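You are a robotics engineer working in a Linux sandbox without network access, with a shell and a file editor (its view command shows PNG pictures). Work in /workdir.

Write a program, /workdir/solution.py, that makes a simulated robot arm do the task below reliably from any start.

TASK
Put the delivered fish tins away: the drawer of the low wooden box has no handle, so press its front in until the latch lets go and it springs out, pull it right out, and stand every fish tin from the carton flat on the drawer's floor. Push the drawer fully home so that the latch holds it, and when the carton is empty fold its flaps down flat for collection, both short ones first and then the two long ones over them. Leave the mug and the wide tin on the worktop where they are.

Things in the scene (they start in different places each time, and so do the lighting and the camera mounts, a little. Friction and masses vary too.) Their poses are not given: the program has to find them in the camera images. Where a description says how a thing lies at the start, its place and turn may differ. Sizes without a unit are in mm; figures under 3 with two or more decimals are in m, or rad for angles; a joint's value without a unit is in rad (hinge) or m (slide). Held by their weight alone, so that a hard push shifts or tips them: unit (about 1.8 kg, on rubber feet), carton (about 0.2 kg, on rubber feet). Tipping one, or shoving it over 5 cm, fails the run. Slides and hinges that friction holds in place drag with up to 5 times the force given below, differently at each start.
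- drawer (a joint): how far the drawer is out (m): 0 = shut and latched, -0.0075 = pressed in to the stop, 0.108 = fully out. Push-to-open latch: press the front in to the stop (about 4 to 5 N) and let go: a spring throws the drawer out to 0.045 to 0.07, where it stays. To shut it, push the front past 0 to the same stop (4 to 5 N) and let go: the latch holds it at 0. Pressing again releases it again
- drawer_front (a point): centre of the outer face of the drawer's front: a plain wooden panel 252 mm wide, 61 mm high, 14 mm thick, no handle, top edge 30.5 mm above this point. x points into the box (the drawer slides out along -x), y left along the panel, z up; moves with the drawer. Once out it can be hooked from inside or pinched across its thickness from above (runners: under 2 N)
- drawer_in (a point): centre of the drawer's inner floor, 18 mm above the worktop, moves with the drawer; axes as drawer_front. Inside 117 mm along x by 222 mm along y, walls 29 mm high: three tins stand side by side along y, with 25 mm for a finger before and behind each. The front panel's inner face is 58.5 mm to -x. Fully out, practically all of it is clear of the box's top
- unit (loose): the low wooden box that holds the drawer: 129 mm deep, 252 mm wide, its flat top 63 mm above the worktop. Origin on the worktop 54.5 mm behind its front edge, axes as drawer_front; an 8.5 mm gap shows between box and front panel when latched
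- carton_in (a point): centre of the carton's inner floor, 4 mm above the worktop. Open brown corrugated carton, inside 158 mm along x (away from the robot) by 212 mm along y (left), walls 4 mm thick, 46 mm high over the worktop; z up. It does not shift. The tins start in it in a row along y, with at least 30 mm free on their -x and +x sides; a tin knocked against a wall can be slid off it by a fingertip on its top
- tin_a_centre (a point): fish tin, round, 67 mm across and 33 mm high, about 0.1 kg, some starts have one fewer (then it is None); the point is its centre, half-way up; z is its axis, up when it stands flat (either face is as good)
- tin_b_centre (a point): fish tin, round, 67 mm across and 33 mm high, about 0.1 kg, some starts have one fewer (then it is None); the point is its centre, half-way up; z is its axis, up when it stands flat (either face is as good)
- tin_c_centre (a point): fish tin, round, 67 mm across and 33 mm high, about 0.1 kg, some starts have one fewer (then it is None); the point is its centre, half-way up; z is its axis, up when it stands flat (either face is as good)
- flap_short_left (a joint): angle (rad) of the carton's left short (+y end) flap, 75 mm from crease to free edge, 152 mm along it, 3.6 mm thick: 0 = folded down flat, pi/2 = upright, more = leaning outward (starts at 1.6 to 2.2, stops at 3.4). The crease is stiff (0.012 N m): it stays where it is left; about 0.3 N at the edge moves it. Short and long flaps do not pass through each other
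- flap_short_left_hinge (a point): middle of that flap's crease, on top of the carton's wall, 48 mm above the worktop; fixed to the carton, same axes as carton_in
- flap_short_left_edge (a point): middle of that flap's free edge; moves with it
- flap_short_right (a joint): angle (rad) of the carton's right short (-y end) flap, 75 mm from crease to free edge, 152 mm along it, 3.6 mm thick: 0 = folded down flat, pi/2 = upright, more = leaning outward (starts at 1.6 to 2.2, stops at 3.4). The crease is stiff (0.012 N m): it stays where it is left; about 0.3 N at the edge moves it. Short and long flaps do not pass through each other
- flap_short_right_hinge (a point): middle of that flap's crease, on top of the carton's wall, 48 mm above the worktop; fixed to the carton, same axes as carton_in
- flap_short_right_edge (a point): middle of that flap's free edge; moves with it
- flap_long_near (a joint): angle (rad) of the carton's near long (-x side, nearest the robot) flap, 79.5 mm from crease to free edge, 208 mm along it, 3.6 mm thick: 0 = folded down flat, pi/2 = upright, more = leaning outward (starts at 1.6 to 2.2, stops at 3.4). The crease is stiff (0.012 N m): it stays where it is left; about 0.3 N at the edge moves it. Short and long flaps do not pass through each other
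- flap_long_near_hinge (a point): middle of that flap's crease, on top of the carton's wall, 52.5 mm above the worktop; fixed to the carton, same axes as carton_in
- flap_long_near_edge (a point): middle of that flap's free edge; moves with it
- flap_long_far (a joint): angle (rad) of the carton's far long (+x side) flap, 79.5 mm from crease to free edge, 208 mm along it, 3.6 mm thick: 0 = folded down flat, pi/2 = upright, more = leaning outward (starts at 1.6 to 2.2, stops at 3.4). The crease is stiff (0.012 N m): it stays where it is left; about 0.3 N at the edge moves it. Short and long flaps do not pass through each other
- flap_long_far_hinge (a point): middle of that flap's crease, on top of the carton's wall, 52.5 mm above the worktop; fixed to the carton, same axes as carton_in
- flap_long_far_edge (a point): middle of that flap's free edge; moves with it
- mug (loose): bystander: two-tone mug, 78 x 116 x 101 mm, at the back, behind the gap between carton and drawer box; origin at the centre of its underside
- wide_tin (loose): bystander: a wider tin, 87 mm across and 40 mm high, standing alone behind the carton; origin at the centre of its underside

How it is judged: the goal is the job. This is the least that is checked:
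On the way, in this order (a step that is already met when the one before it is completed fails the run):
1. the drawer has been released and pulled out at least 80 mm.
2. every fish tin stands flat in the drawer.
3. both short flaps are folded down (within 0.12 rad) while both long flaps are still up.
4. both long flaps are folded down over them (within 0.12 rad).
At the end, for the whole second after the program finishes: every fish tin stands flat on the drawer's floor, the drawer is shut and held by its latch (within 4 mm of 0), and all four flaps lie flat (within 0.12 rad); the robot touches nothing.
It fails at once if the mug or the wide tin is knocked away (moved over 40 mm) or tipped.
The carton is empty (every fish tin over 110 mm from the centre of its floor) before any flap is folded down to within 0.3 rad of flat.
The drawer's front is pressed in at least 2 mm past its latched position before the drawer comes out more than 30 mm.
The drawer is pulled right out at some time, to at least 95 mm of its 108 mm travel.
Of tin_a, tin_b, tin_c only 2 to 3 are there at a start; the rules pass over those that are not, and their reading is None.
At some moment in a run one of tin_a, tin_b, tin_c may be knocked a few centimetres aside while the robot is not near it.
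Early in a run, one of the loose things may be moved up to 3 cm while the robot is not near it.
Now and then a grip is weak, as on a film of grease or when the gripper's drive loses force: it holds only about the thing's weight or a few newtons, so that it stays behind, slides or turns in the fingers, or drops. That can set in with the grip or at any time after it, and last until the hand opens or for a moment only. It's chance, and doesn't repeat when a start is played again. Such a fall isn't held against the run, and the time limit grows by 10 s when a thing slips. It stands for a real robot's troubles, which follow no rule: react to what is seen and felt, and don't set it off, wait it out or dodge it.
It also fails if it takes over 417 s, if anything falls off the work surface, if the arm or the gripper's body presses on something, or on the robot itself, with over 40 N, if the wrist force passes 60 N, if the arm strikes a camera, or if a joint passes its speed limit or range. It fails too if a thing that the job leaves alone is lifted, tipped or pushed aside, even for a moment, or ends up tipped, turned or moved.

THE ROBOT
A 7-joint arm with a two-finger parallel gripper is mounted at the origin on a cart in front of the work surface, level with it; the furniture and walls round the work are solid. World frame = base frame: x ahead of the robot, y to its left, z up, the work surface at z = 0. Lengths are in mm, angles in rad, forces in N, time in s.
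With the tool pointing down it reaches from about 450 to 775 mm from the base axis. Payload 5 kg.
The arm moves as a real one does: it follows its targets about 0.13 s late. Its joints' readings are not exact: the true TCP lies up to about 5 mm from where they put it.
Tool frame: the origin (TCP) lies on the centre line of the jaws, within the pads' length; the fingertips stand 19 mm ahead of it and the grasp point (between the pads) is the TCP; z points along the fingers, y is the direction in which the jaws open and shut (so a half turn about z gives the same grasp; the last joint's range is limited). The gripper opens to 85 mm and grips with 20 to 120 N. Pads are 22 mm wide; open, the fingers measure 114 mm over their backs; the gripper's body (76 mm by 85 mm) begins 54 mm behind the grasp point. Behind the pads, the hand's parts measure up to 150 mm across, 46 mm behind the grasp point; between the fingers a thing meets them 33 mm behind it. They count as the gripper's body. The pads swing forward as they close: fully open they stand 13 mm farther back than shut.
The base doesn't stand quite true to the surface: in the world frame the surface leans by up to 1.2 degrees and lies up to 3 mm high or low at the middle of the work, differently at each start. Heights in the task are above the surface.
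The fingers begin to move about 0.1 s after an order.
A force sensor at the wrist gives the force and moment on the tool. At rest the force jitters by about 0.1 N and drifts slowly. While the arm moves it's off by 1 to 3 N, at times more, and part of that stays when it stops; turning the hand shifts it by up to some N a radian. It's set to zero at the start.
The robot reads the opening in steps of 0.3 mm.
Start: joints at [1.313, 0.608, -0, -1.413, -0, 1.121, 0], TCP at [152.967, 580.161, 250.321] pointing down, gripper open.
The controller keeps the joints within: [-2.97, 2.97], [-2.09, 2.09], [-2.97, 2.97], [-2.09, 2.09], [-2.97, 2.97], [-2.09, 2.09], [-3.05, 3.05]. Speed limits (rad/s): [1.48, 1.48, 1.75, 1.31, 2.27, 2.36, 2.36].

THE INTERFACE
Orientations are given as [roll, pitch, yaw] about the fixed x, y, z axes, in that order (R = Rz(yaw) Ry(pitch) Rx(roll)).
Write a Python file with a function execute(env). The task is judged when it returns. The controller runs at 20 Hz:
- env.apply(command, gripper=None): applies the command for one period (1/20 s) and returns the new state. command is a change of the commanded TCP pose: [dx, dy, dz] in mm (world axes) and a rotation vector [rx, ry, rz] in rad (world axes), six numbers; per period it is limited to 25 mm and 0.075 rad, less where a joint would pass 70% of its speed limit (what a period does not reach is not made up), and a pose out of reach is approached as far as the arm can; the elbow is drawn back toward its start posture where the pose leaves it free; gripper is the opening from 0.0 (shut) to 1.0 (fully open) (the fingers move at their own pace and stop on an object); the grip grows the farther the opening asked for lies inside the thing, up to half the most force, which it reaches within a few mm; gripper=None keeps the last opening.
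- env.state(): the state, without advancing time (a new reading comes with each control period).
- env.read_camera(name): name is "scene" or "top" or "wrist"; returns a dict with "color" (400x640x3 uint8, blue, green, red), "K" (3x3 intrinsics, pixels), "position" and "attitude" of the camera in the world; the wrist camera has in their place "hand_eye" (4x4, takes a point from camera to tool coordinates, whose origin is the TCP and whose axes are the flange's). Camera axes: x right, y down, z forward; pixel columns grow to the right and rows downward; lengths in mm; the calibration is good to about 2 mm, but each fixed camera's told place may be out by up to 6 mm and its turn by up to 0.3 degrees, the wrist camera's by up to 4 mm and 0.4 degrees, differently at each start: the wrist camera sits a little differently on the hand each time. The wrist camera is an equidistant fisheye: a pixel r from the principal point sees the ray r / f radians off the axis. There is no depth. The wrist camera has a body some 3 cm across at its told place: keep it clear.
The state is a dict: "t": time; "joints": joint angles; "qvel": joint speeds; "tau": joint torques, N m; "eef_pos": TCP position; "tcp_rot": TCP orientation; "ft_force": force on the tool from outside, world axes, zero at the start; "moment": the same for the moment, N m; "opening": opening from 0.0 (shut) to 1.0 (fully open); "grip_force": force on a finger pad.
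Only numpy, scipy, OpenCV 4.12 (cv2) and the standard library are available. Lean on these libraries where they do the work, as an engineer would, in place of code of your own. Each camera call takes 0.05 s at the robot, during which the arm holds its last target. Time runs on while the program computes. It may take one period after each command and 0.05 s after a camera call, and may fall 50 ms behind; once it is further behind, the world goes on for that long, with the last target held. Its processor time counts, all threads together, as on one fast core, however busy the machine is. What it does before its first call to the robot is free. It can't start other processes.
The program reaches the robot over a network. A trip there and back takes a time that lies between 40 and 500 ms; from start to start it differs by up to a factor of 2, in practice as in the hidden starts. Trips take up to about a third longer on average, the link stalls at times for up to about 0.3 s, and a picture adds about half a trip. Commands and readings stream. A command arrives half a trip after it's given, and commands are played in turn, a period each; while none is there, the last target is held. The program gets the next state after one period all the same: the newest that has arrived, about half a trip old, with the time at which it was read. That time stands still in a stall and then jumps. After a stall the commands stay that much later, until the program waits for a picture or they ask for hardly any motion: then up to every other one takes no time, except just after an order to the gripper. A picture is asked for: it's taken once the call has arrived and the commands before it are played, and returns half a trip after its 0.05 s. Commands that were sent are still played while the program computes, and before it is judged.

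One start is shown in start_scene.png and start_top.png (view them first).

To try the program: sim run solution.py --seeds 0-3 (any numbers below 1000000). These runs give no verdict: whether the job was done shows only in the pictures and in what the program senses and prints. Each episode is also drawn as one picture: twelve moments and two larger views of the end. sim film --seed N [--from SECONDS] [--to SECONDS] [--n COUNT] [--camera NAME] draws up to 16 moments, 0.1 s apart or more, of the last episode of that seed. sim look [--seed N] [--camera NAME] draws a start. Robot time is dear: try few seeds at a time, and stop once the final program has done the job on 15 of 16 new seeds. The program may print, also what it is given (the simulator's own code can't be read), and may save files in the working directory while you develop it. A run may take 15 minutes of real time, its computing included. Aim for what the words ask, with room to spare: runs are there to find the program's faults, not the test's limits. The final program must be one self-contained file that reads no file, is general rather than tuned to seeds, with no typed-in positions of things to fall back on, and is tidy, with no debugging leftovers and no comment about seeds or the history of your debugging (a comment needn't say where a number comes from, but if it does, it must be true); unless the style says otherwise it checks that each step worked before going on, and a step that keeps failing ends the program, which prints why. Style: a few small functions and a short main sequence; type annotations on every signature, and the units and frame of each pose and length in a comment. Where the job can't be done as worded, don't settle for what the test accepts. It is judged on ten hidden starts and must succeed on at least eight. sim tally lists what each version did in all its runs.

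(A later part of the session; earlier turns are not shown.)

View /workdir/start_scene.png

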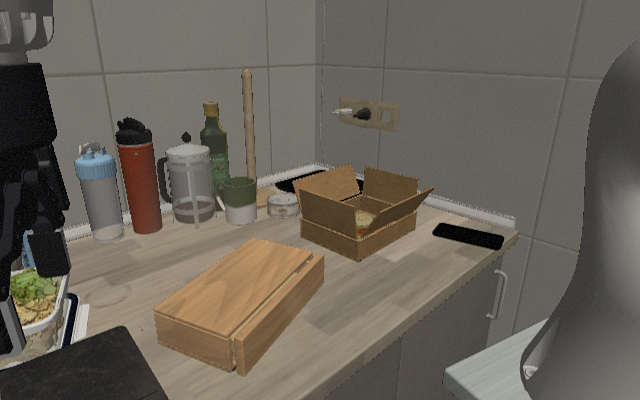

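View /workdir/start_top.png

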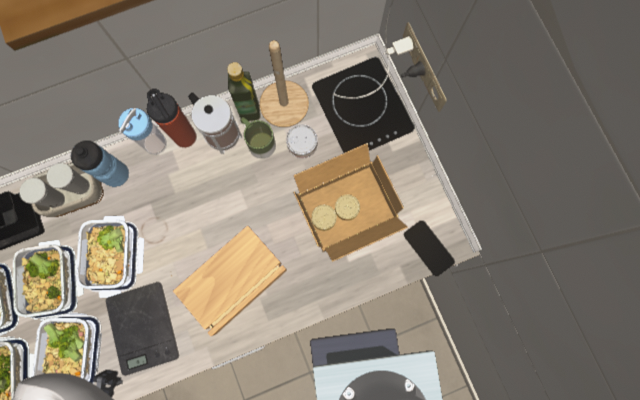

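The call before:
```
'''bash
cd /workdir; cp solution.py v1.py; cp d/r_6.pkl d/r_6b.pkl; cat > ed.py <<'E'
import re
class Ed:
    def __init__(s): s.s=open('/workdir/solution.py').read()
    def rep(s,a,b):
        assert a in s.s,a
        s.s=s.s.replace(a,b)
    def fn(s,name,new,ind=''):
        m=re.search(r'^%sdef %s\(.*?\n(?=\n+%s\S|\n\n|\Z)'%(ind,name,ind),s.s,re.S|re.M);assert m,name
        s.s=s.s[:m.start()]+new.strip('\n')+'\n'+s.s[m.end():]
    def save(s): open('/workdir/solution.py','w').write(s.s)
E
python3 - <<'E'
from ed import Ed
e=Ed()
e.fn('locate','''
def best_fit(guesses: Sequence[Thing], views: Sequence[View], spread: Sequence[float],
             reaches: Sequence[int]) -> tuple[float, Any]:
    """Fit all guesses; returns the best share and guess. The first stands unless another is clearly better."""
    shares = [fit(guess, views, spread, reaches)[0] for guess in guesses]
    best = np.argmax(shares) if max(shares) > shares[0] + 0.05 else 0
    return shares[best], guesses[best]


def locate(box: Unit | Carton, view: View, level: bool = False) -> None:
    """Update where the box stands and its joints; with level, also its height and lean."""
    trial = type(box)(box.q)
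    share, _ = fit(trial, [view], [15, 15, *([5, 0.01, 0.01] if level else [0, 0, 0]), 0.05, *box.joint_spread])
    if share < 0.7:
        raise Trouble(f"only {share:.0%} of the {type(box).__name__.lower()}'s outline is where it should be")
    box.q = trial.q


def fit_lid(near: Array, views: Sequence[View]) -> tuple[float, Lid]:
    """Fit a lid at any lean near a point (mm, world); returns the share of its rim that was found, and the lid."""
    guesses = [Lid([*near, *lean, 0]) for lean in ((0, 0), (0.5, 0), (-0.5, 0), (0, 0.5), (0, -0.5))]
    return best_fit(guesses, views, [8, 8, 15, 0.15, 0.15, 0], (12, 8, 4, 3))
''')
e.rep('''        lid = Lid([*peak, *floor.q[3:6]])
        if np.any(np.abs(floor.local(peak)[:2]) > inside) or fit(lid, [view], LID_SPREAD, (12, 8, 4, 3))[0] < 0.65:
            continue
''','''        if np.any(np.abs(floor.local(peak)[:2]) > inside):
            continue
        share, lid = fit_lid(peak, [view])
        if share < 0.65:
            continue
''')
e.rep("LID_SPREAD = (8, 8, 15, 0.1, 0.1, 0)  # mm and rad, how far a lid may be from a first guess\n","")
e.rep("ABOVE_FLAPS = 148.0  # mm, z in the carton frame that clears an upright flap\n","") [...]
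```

View /workdir/m1.png

View /workdir/m10.png

```text
seed 7: ran (166.12 s, 3.45 s of it while the program computed)
  peaks (forces smoothed over 0.04 s; joint_speed as a share of its limit): {'wrist_N': 19.64, 'joint_speed': 0.66}
  printed:
    Done: 3 tins put away, drawer latched, carton folded.
    KEY 88996932 wall 736
seed 10: ran (201.25 s, 10.78 s of it while the program computed)
  peaks (forces smoothed over 0.04 s; joint_speed as a share of its limit): {'wrist_N': 15.51, 'joint_speed': 0.63}
  printed:
    move_tin: the tin does not come off the wall
    move_tin: a tin is missing, or lies on its side
    move_tin: a tin is missing, or lies on its side
    Stopped: the tins could not all be stood in the drawer
    KEY 100647706 wall 849
seed 7 drawn, picture: /workdir/pics/film_25_7.png
seed 10 drawn, picture: /workdir/pics/film_25_10.png
2 run
0.8   fit Unit v0 1 1.00 [562.547 408.137   0.      0.      0.      0.59    0.   ] 
0.8   fit Unit v0 1 1.00 [562.661 408.246   0.      0.      0.      0.589   0.   ] 
0.8   fit Carton v0 1 0.34 [579.374   8.53    0.      0.      0.      0.125   1.9     1.9     1.9     1.9  ] 
0.8   fit Carton v0 1 0.95 [573.189   7.201   0.      0.      0.      0.126   1.619   1.606   2.035   2.046] 
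9.1   fit Unit v3 3 0.96 [562.536 411.768   7.193   0.006  -0.021   0.595   0.   ] [-0.148  0.083  0.077  0.006  0.003  0.001]
15.3   feel True 3.45 [545.042 399.433  72.313]
17.6   fit Unit v4 1 0.98 [562.388 412.279   9.741   0.006  -0.021   0.597   0.301] 
17.6   fit Unit v4 1 0.98 [562.438 412.317   9.741   0.006  -0.021   0.597   0.365] 
17.6   fit Unit v4 1 0.43 [562.317 412.218   9.741   0.006  -0.021   0.597  84.664] 
17.6   fit Unit v4 1 0.35 [543.689 399.662   9.741   0.006  -0.021   0.595 106.337] 
24.1   feel True 2.57 [495.207 366.272  57.03 ]
27.6   fit Unit v5 1 0.93 [562.592 412.279   9.741   0.006  -0.021   0.596  46.853] 
27.6   fit Unit v5 1 0.93 [562.765 412.386   9.741   0.006  -0.021   0.596  47.037] 
27.6   fit Unit v5 1 0.93 [562.889 412.486   9.741   0.006  -0.021   0.596  47.213] 
27.6   fit Unit v5 1 0.45 [562.79  412.362   9.741   0.006  -0.021   0.597 120.348] 
34.2   feel True 2.22 [429.314 321.607  55.49 ]
36.9   fit Unit v6 1 0.54 [562.127 411.972   9.741   0.006  -0.021   0.596   2.492] 
36.9   fit Unit v6 1 0.70 [562.152 412.01    9.741   0.006  -0.021   0.596  85.561] 
36.9   fit Unit v6 1 0.96 [562.339 412.119   9.741   0.006  -0.021   0.596 107.589] 
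36.9   fit Unit v6 1 0.96 [562.415 412.168   9.741   0.006  -0.021   0.596 107.679] 
39.7   fit Carton v7 1 0.91 [576.261  11.912   2.49    0.009  -0.014   0.132   1.644   1.635   2.046   2.068] 
49.5   fit Carton v8 1 0.87 [576.323  12.124   2.773   0.011  -0.015   0.132   1.962   1.93    2.046   2.062] 
51.2   fit Carton v9 1 0.88 [576.375  12.067   2.773   0.011  -0.015   0.132   1.962   1.931   2.046   2.063] 
60.8   fit Unit v11 1 0.99 [563.176 413.231   9.741   0.006  -0.021   0.597 108.615] 
68.4   feel True 1.35 [428.457 408.468  33.466]
72.4   fit Unit v13 1 0.97 [563.444 413.188   9.741   0.006  -0.021   0.597 108.469] 
75.1   fit Carton v14 1 0.89 [576.439  11.928   2.773   0.011  -0.015   0.132   1.964   1.932   2.046   2.061] 
84.2   fit Unit v16 1 1.00 [563.281 413.32    9.741   0.006  -0.021   0.597 108.856] 
93.0   feel True 2.54 [510.454 290.205  30.993]
97.0   fit Unit v18 1 0.96 [563.141 413.277   9.741   0.006  -0.021   0.597 108.371] 
99.7   fit Carton v19 1 0.90 [576.283  12.101   2.773   0.011  -0.015   0.132   1.962   1.931   2.047   2.06 ] 
109.1   fit Unit v21 1 0.97 [563.542 413.231   9.741   0.006  -0.021   0.597 108.419] 
116.6   feel True 1.00 [469.496 348.866  31.573]
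120.6   fit Unit v23 1 1.00 [563.431 413.22    9.741   0.006  -0.021   0.598 108.4  ] 
122.9   fit Unit v24 1 0.62 [562.614 412.287   9.741   0.006  -0.021   0.596  -0.887] 
122.9   fit Unit v24 1 0.57 [562.536 412.317   9.741   0.006  -0.021   0.594  13.856] 
122.9   fit Unit v24 1 0.95 [562.551 412.269   9.741   0.006  -0.021   0.596 107.478] 
122.9   fit Unit v24 1 0.95 [562.58  412.303   9.741   0.006  -0.021   0.596 107.5  ] 
131.8   feel True 2.46 [495.32  366.15   57.011]
135.3   fit Unit v25 1 0.97 [562.565 412.308   9.741   0.006  -0.021   0.597   0.256] 
135.3   fit Unit v25 1 0.97 [562.603 412.358   9.741   0.006  -0.021   0.597   0.327] 
135.3   fit Unit v25 1 0.41 [562.477 412.269   9.741   0.006  -0.021   0.598  84.763] 
135.3   fit Unit v25 1 0.35 [543.923 399.665   9.741   0.006  -0.021   0.596 105.849] 
138.1   fit Carton v26 1 0.90 [576.374  12.012   2.773   0.011  -0.015   0.132   1.963   1.932   2.046   2.065] 
150.7   fit Carton v27 1 0.96 [576.374  12.012   2.773   0.011  -0.015   0.132   0.      0.      2.046   2.065] 
150.7   fit Carton v27 1 0.96 [576.374  12.012   2.773   0.011  -0.015   0.132   0.3     0.      2.046   2.065] 
150.7   fit Carton v27 1 0.96 [576.374  12.012   2.773   0.011  -0.015   0.132   0.8     0.      2.046   2.065] 
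150.7   fit Carton v27 1 0.96 [576.374  12.012   2.773   0.011  -0.015   0.132   1.37    0.      2.046   2.065] 
150.7   fit Carton v27 1 0.68 [576.374  12.012   2.773   0.011  -0.015   0.132   1.984   0.      2.046   2.065] 
150.7   fit Carton v27 1 0.96 [576.374  12.012   2.773   0.011  -0.015   0.132   0.      0.      2.046   2.065] 
150.7   fit Carton v27 1 0.96 [576.374  12.012   2.773   0.011  -0.015   0.132   0.      0.3     2.046   2.065] 
150.7   fit Carton v27 1 0.96 [576.374  12.012   2.773   0.011  -0.015   0.132   0.      0.777   2.046   2.065] 
150.7   fit Carton v27 1 0.70 [576.374  12.012   2.773   0.011  -0.015   0.132   0.      1.478   2.046   2.065] 
150.7   fit Carton v27 1 0.67 [576.374  12.012   2.773   0.011  -0.015   0.132   0.      1.995   2.046   2.065] 
164.5   fit Carton v28 1 1.00 [576.374  12.012   2.773   0.011  -0.015   0.132   0.      0.      0.      0.   ] 
164.5   fit Carton v28 1 0.83 [576.374  12.012   2.773   0.011  -0.015   0.132   0.      0.      0.3     0.   ] 
164.5   fit Carton v28 1 0.81 [576.374  12.012   2.773   0.011  -0.015   0.132   0.      0.      0.797   0.   ] 
164.5   fit Carton v28 1 0.85 [576.374  12.012   2.773   0.011  -0.015   0.132   0.      0.      1.344   0.   ] 
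164.5   fit Carton v28 1 0.78 [576.374  12.012   2.773   0.011  -0.015   0.132   0.      0.      2.009   0.   ] 
164.5   fit Carton v28 1 1.00 [576.374  12.012   2.773   0.011  -0.015   0.132   0.      0.      0.     -0.031] 
164.5   fit Carton v28 1 1.00 [576.374  12.012   2.773   0.011  -0.015   0.132   0.      0.      0.      0.021] 
164.5   fit Carton v28 1 0.79 [576.374  12.012   2.773   0.011  -0.015   0.132   0.      0.      0.      0.676] 
164.5   fit Carton v28 1 0.65 [576.374  12.012   2.773   0.011  -0.015   0.132   0.      0.      0.      1.377] 
164.5   fit Carton v28 1 0.61 [576.374  12.012   2.773   0.011  -0.015   0.132   0.      0.      0.      2.084] 
F  0.0-0.8 peak [-0.1 -0.1  0.2] at 0.1 grip 0 85.1 wall/step 0.113 tot 5
F calibrate 1.1-15.3 peak [-5.1 -4.4 17.7] at 15.3 grip 9 0.0 wall/step 0.110 tot 39
F read_drawer 15.3-17.6 peak [-5.6 -4.6 18.8] at 15.3 grip 0 0.0 wall/step 0.124 tot 7
F press_drawer 17.7-25.5 peak [-8.9 -6.6  7.2] at 24.0 grip 0 0.0 wall/step 0.116 tot 20
F read_drawer 25.5-27.6 peak [ 0.1 -1.  -2.4] at 26.1 grip 0 0.0 wall/step 0.117 tot 6
F pull_drawer 27.8-34.8 peak [ 7.5  4.7 -4.5] at 34.1 grip 0 0.0 wall/step 0.178 tot 26
F read_drawer 34.8-36.9 peak [-0.1 -0.5 -2.3] at 35.5 grip 0 0.0 wall/step 0.244 tot 13
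F  37.1-39.7 peak [ 0.9 -2.5  0.2] at 39.0 grip 0 85.1 wall/step 0.247 tot 15
F swing_flap 39.9-46.5 peak [-0.4  2.5  2.2] at 44.4 grip 0 0.0 wall/step 0.244 tot 34
F  46.6-49.5 peak [1.6 0.  1.8] at 47.7 grip 0 85.1 wall/step 0.221 tot 15
F stow_tins 49.9-51.2 peak [-0.1 -0.9 -0.3] at 50.1 grip 0 85.1 wall/step 0.234 tot 7
F pick_tin 51.7-56.4 peak [-0.9 -2.   0.3] at 52.5 grip 66 64.1 wall/step 0.210 tot 23
F held_lid 56.5-57.4 peak [-0.5 -0.1 -1.4] at 56.5 grip 66 64.1 wall/step 0.246 tot 6
F stow_tins 57.5-60.8 peak [-0.3  1.1 -3.2] at 58.1 grip 66 64.1 wall/step 0.252 tot 17
F set_down 60.9-63.0 peak [-0.2 -1.1 -2.1] at 62.2 grip 66 64.1 wall/step 0.248 tot 11
F held_lid 63.1-64.1 peak [-0.5 -1.5 -2.4] at 63.2 grip 66 64.1 wall/step 0.230 tot 6
F set_down 64.1-69.5 peak [-0.2 -2.5  5.7] at 68.3 grip 0 73.9 wall/step 0.219 tot 24
F stow_tins 69.6-75.1 peak [-0.8 -1.7 -2.6] at 70.2 grip 0 73.9 wall/step 0.230 tot 28
F pick_tin 75.4-80.1 peak [-0.6  0.3  1.9] at 77.5 grip 66 64.4 wall/step 0.219 tot 26
F held_lid 80.2-81.1 peak [-0.  -0.5 -1.1] at 81.1 grip 66 64.4 wall/step 0.214 tot 6
F stow_tins 81.2-84.2 peak [ 0.1  0.3 -3.1] at 81.7 grip 66 64.4 wall/step 0.227 tot 15
F set_down 84.4-86.6 peak [ 0.1 -1.  -1.3] at 86.1 grip 66 64.4 wall/step 0.226 tot 10
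F held_lid 86.7-87.6 peak [-1.   0.4 -1.8] at 86.9 grip 66 64.4 wall/step 0.205 tot 5
F set_down 87.7-94.1 peak [-0.9  0.4  6.9] at 92.8 grip 0 73.9 wall/step 0.240 tot 33
F stow_tins 94.1-99.7 peak [-0.6 -2.4 -0. ] at 99.0 grip 0 73.9 wall/step 0.194 tot 27
F pick_tin 99.9-104.7 peak [ 0.1 -1.9 -0.6] at 100.9 grip 66 64.1 wall/step 0.199 tot 20
F held_lid 104.7-105.7 peak [-1.2 -0.9 -1.4] at 104.8 grip 66 64.1 wall/step 0.185 tot 6
F stow_tins 105.8-109.1 peak [ 0.4 -1.4 -2.8] at 106.4 grip 66 64.1 wall/step 0.218 tot 23
F set_down 109.3-111.5 peak [-0.8 -1.2 -1.4] at 110.2 grip 66 64.1 wall/step 0.228 tot 10
F held_lid 111.6-112.5 peak [-0.9 -1.6 -2.8] at 111.9 grip 66 64.1 wall/step 0.233 tot 6
F set_down 112.6-117.7 peak [-1.3 -0.5  4.8] at 116.5 grip 0 73.9 wall/step 0.233 tot 25
F stow_tins 117.8-120.6 peak [-0.9 -1.6 -1.9] at 118.4 grip 0 73.9 wall/step 0.200 tot 13
F read_drawer 121.0-122.9 peak [-0.5 -1.4 -0.2] at 121.5 grip 0 73.9 wall/step 0.188 tot 8
F press_drawer 123.0-133.1 peak [-8.5 -8.7  7.2] at 131.6 grip 0 0.0 wall/step 0.201 tot 40
F read_drawer 133.1-135.3 peak [-1.  -1.4 -1.6] at 133.8 grip 0 0.0 wall/step 0.193 tot 9
F  135.4-138.1 peak [-0.6 -3.   0.8] at 137.1 grip 0 85.1 wall/step 0.180 tot 11
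F swing_flap 138.2-147.7 peak [-0.1  2.1  1.2] at 144.0 grip 0 0.0 wall/step 0.204 tot 39
F fold_flaps 147.8-150.7 peak [ 0.2 -0.7  2.2] at 148.8 grip 0 0.0 wall/step 0.176 tot 11
F swing_flap 150.9-161.5 peak [-2.6  0.9  0.8] at 159.7 grip 0 0.0 wall/step 0.188 tot 40
F fold_flaps 161.6-164.5 peak [ 0.4 -0.4 -2.4] at 162.2 grip 0 0.0 wall/step 0.186 tot 12
0.8   fit Unit v0 1 1.00 [441.571 319.212   0.      0.      0.      0.565   0.   ] 
0.8   fit Unit v0 1 1.00 [441.618 319.145   0.      0.      0.      0.564   0.   ] 
0.8   fit Carton v0 1 0.40 [577.448  -8.84    0.      0.      0.     -0.266   1.9     1.9     1.9     1.9  ] 
0.8   fit Carton v0 1 0.99 [571.407  -7.042   0.      0.      0.     -0.265   1.766   1.695   2.051   2.117] 
8.4   fit Unit v3 3 0.99 [439.801 319.844   2.014   0.011   0.001   0.575   0.   ] [ 1.359 -2.036  0.002  0.005  0.005  0.001]
11.8   feel True 0.20 [423.493 308.352  70.83 ]
14.0   fit Unit v4 1 0.93 [440.226 320.232   7.818   0.011   0.001   0.577   0.817] 
14.0   fit Unit v4 1 0.93 [440.253 320.255   7.818   0.011   0.001   0.577   0.871] 
14.0   fit Unit v4 1 0.43 [440.167 320.202   7.818   0.011   0.001   0.575  87.248] 
14.0   fit Unit v4 1 0.33 [420.697 307.576   7.818   0.011   0.001   0.577 106.404] 
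20.4   feel True 2.51 [373.085 275.907  56.821]
23.7   fit Unit v5 1 0.71 [438.645 319.27    7.818   0.011   0.001   0.575 -23.088] 
23.7   fit Unit v5 1 0.96 [440.098 320.246   7.818   0.011   0.001   0.577  47.007] 
23.7   fit Unit v5 1 0.96 [440.083 320.216   7.818   0.011   0.001   0.577  46.956] 
23.7   fit Unit v5 1 0.46 [440.042 320.165   7.818   0.011   0.001   0.576 130.393] 
30.6   feel True 2.87 [305.607 231.999  56.983]
33.2   fit Unit v6 1 0.96 [440.125 320.087   7.818   0.011   0.001   0.576 -21.698] 
33.2   fit Unit v6 1 0.62 [440.27  320.194   7.818   0.011   0.001   0.576  69.323] 
33.2   fit Unit v6 1 0.95 [440.204 320.204   7.818   0.011   0.001   0.576 108.427] 
33.2   fit Unit v6 1 0.95 [440.272 320.237   7.818   0.011   0.001   0.575 108.5  ] 
35.6   fit Carton v7 1 0.88 [572.916  -5.558   3.161   0.006   0.007  -0.253   1.794   1.716   2.055   2.185] 
41.7   fit Carton v8 1 0.87 [572.572  -5.5     3.409   0.004   0.011  -0.254   1.79    1.953   2.055   2.172] 
43.4   fit Carton v9 1 0.87 [572.627  -5.551   3.409   0.004   0.011  -0.254   1.792   1.953   2.054   2.178] 
55.8   fit Unit v13 1 1.00 [440.927 320.724   7.818   0.011   0.001   0.576 108.661] 
62.8   feel True 0.50 [308.195 317.132  29.258]
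66.7   fit Unit v15 1 1.00 [440.925 320.664   7.818   0.011   0.001   0.577 108.627] 
69.4   fit Carton v16 1 0.88 [572.601  -5.578   3.409   0.004   0.011  -0.254   1.792   1.953   2.055   2.168] 
78.8   fit Unit v18 1 1.00 [441.077 320.498   7.818   0.011   0.001   0.577 108.552] 
85.4   feel True 0.20 [386.574 197.81   31.856]
89.3   fit Unit v20 1 1.00 [440.909 320.675   7.818   0.011   0.001   0.577 108.528] 
92.0   fit Carton v21 1 0.88 [572.651  -5.498   3.409   0.004   0.011  -0.254   1.791   1.953   2.053   2.169] 
100.2   feel True 4.06 [602.198  -7.62   40.055]
103.9   fit Carton v22 1 0.91 [572.657  -5.623   3.409   0.004   0.011  -0.254   1.793   1.954   2.054   2.16 ] 
112.1   feel True 4.06 [601.567 -10.65   40.062]
115.9   fit Carton v23 1 0.91 [572.659  -5.68    3.409   0.004   0.011  -0.254   1.793   1.954   2.055   2.158] 
124.0   feel True 4.05 [601.352  -7.617  40.072]
127.7   fit Carton v24 1 0.91 [572.63   -5.658   3.409   0.004   0.011  -0.254   1.792   1.955   2.055   2.161] 
130.5   fit Unit v25 1 1.00 [440.979 320.595   7.818   0.011   0.001   0.577 108.503] 
142.3   fit Unit v29 1 1.00 [440.759 320.871   7.818   0.011   0.001   0.577 106.51 ] 
149.4   feel True 0.62 [387.593 199.638  26.82 ]
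153.2   fit Unit v31 1 1.00 [440.591 320.75    7.818   0.011   0.001   0.577 106.358] 
156.0   fit Carton v32 1 0.88 [572.555  -5.392   3.409   0.004   0.011  -0.254   1.789   1.953   2.054   2.169] 
165.4   fit Unit v34 1 0.99 [441.107 320.304   7.818   0.011   0.001   0.576 106.288] 
172.2   feel True 0.56 [349.858 258.283  32.842]
176.1   fit Unit v36 1 1.00 [440.656 320.59    7.818   0.011   0.001   0.576 106.186] 
178.9   fit Carton v37 1 0.89 [572.516  -5.47    3.409   0.004   0.011  -0.254   1.791   1.952   2.367   2.167] 
183.2 TROUBLE find_stray a tin is missing, or lies on its side
187.9   fit Unit v39 1 1.00 [440.671 320.612   7.818   0.011   0.001   0.576 106.339] 
190.6   fit Carton v40 1 0.88 [572.547  -5.452   3.409   0.004   0.011  -0.254   1.791   1.951   2.369   2.177] 
194.7 TROUBLE find_stray a tin is missing, or lies on its side
199.5   fit Unit v42 1 1.00 [440.644 320.579   7.818   0.011   0.001   0.577 106.14 ] 
199.5 TROUBLE stow_tins the tins could not all be stood in the drawer
F  0.0-0.8 peak [ 0.2  0.1 -0.1] at 0.8 grip 0 85.1 wall/step 0.104 tot 5
F calibrate 1.0-11.8 peak [-3.6 -1.8 15.9] at 11.5 grip 1 0.0 wall/step 0.114 tot 31
F read_drawer 11.8-14.0 peak [ 0.3 -0.6 -2.2] at 12.3 grip 0 0.0 wall/step 0.121 tot 6
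F press_drawer 14.1-21.7 peak [-8.7 -4.5  6.9] at 20.1 grip 0 0.0 wall/step 0.117 tot 20
F read_drawer 21.8-23.7 peak [ 0.2  0.1 -2.2] at 22.2 grip 0 0.0 wall/step 0.118 tot 6
F pull_drawer 23.9-31.1 peak [ 6.3  3.6 -3.2] at 30.3 grip 0 0.0 wall/step 0.122 tot 19
F read_drawer 31.2-33.2 peak [-0.9 -0.7  2.5] at 32.1 grip 0 0.0 wall/step 0.121 tot 6
F  33.3-35.6 peak [ 1.2 -1.6 -1.7] at 34.8 grip 0 85.1 wall/step 0.165 tot 10
F swing_flap 35.7-39.1 peak [0.5 1.2 0.9] at 36.2 grip 0 0.0 wall/step 0.207 tot 15
F  39.1-41.7 peak [-0.9 -0.3 -1.9] at 39.6 grip 0 85.1 wall/step 0.214 tot 13
F stow_tins 42.2-46.8 peak [-0.4 -1.9 -0.6] at 44.5 grip 0 85.1 wall/step 0.191 tot 26
F pick_tin 47.0-51.6 peak [0.2 0.2 1.7] at 49.0 grip 66 64.1 wall/step 0.189 tot 23
F held_lid 51.7-52.5 peak [-0.1 -0.3 -0.8] at 52.0 grip 66 64.1 wall/step 0.227 tot 5
F stow_tins 52.6-55.8 peak [-0.  -0.1 -3.5] at 53.0 grip 66 64.1 wall/step 0.207 tot 15
F set_down 56.1-58.3 peak [ 0.  -0.1 -2.3] at 57.3 grip 66 64.1 wall/step 0.195 tot 9
F held_lid 58.3-59.2 peak [ 0.2  0.1 -2.4] at 58.6 grip 66 64.1 wall/step 0.214 tot 5
F set_down 59.2-63.9 peak [ 0.4 -1.   3.1] at 62.5 grip 0 73.9 wall/step 0.194 tot 18
F stow_tins 64.0-69.4 peak [2.1 0.6 1.4] at 68.0 grip 0 73.9 wall/step 0.171 tot 23
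F pick_tin 69.7-74.4 peak [-0.8 -0.4  2.3] at 74.0 grip 66 63.9 wall/step 0.167 tot 19
F held_lid 74.4-75.3 peak [ 0.3 -0.5 -1.4] at 74.8 grip 66 63.9 wall/step 0.208 tot 5
F stow_tins 75.3-78.8 peak [ 0.4 -1.1 -3.1] at 77.0 grip 66 63.9 wall/step 0.196 tot 14
F set_down 79.1-81.3 peak [ 2.2  0.8 -1. ] at 79.7 grip 66 63.9 wall/step 0.174 tot 8
F held_lid 81.3-82.2 peak [ 0.4 -1.3 -1.4] at 81.4 grip 66 63.9 wall/step 0.186 tot 4
F set_down 82.2-86.5 peak [ 0.1 -1.5  2.7] at 85.0 grip 0 73.9 wall/step 0.210 tot 18
F stow_tins 86.6-92.0 peak [-0.1 -2.2 -1. ] at 87.2 grip 0 73.9 wall/step 0.181 tot 23
F slide_tin 92.4-102.0 peak [-3.1  0.2 12.7] at 100.0 grip 0 0.0 wall/step 0.187 tot 38
F stow_tins 102.0-103.9 peak [2.1 0.2 0.9] at 102.9 grip 0 0.0 wall/step 0.210 tot 9
F slide_tin 104.3-113.9 peak [-3.2  0.5 12.5] at 111.9 grip 0 0.0 wall/step 0.184 tot 37
F stow_tins 114.0-115.9 peak [ 0.2 -0.3 -2.5] at 114.4 grip 0 0.0 wall/step 0.179 tot 9
F slide_tin 116.2-125.7 peak [-3.5  0.1 12.9] at 123.7 grip 0 0.0 wall/step 0.175 tot 35
F stow_tins 125.8-133.8 peak [-0.9  2.3  1. ] at 131.2 grip 0 0.0 wall/step 0.178 tot 38
F pick_tin 134.0-138.6 peak [ 0.1 -0.8  3.3] at 138.1 grip 66 64.1 wall/step 0.195 tot 18
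F held_lid 138.6-139.5 peak [ 0.  -0.6 -1.2] at 138.6 grip 66 64.1 wall/step 0.215 tot 8
F stow_tins 139.5-142.3 peak [-0.5 -0.1 -2.8] at 139.9 grip 66 64.1 wall/step 0.250 tot 13
F set_down 142.6-144.8 peak [-0.5 -0.3 -2. ] at 144.3 grip 66 64.1 wall/step 0.225 tot 10
F held_lid 144.8-145.7 peak [-0.2 -0.7 -2.1] at 145.0 grip 66 64.1 wall/step 0.252 tot 5
F set_down 145.7-150.5 peak [-0.2 -1.   4.9] at 149.1 grip 0 73.9 wall/step 0.194 tot 19
F stow_tins 150.5-156.0 peak [ 0.9 -0.5  2.6] at 151.5 grip 0 73.9 wall/step 0.181 tot 26
F pick_tin 156.3-161.0 peak [-0.9 -0.2  1.7] at 160.5 grip 66 64.4 wall/step 0.202 tot 19
F held_lid 161.0-161.9 peak [ 0.6 -0.2 -1.1] at 161.1 grip 66 64.4 wall/step 0.246 tot 5
F stow_tins 161.9-165.4 peak [ 0.4 -1.  -3.7] at 162.5 grip 66 64.4 wall/step 0.214 tot 19
F set_down 165.6-167.8 peak [-1.1 -1.5 -0.8] at 166.9 grip 66 64.4 wall/step 0.175 tot 8
F held_lid 167.8-168.7 peak [ 0.2 -0.7 -1.8] at 167.9 grip 66 64.4 wall/step 0.230 tot 5
F set_down 168.7-173.3 peak [-0.3 -1.2  2.1] at 171.9 grip 0 73.9 wall/step 0.212 tot 19
F stow_tins 173.4-179.5 peak [-1.6  1.6  0.7] at 176.8 grip 0 73.9 wall/step 0.150 tot 26
F find_stray 179.6-183.2 peak [ 1.6 -1.9 -0.2] at 180.0 grip 0 85.1 wall/step 0.170 tot 13
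F stow_tins 185.0-191.0 peak [-1.9  1.8  0.7] at 188.7 grip 0 85.1 wall/step 0.176 tot 27
F find_stray 191.1-194.7 peak [ 1.3 -2.3  0.5] at 191.6 grip 0 85.1 wall/step 0.160 tot 12
F stow_tins 196.6-199.5 peak [ 1.6 -1.5  0.4] at 198.8 grip 0 85.1 wall/step 0.152 tot 9

real	14m27.761s
user	0m0.108s
sys	0m0.025s
```

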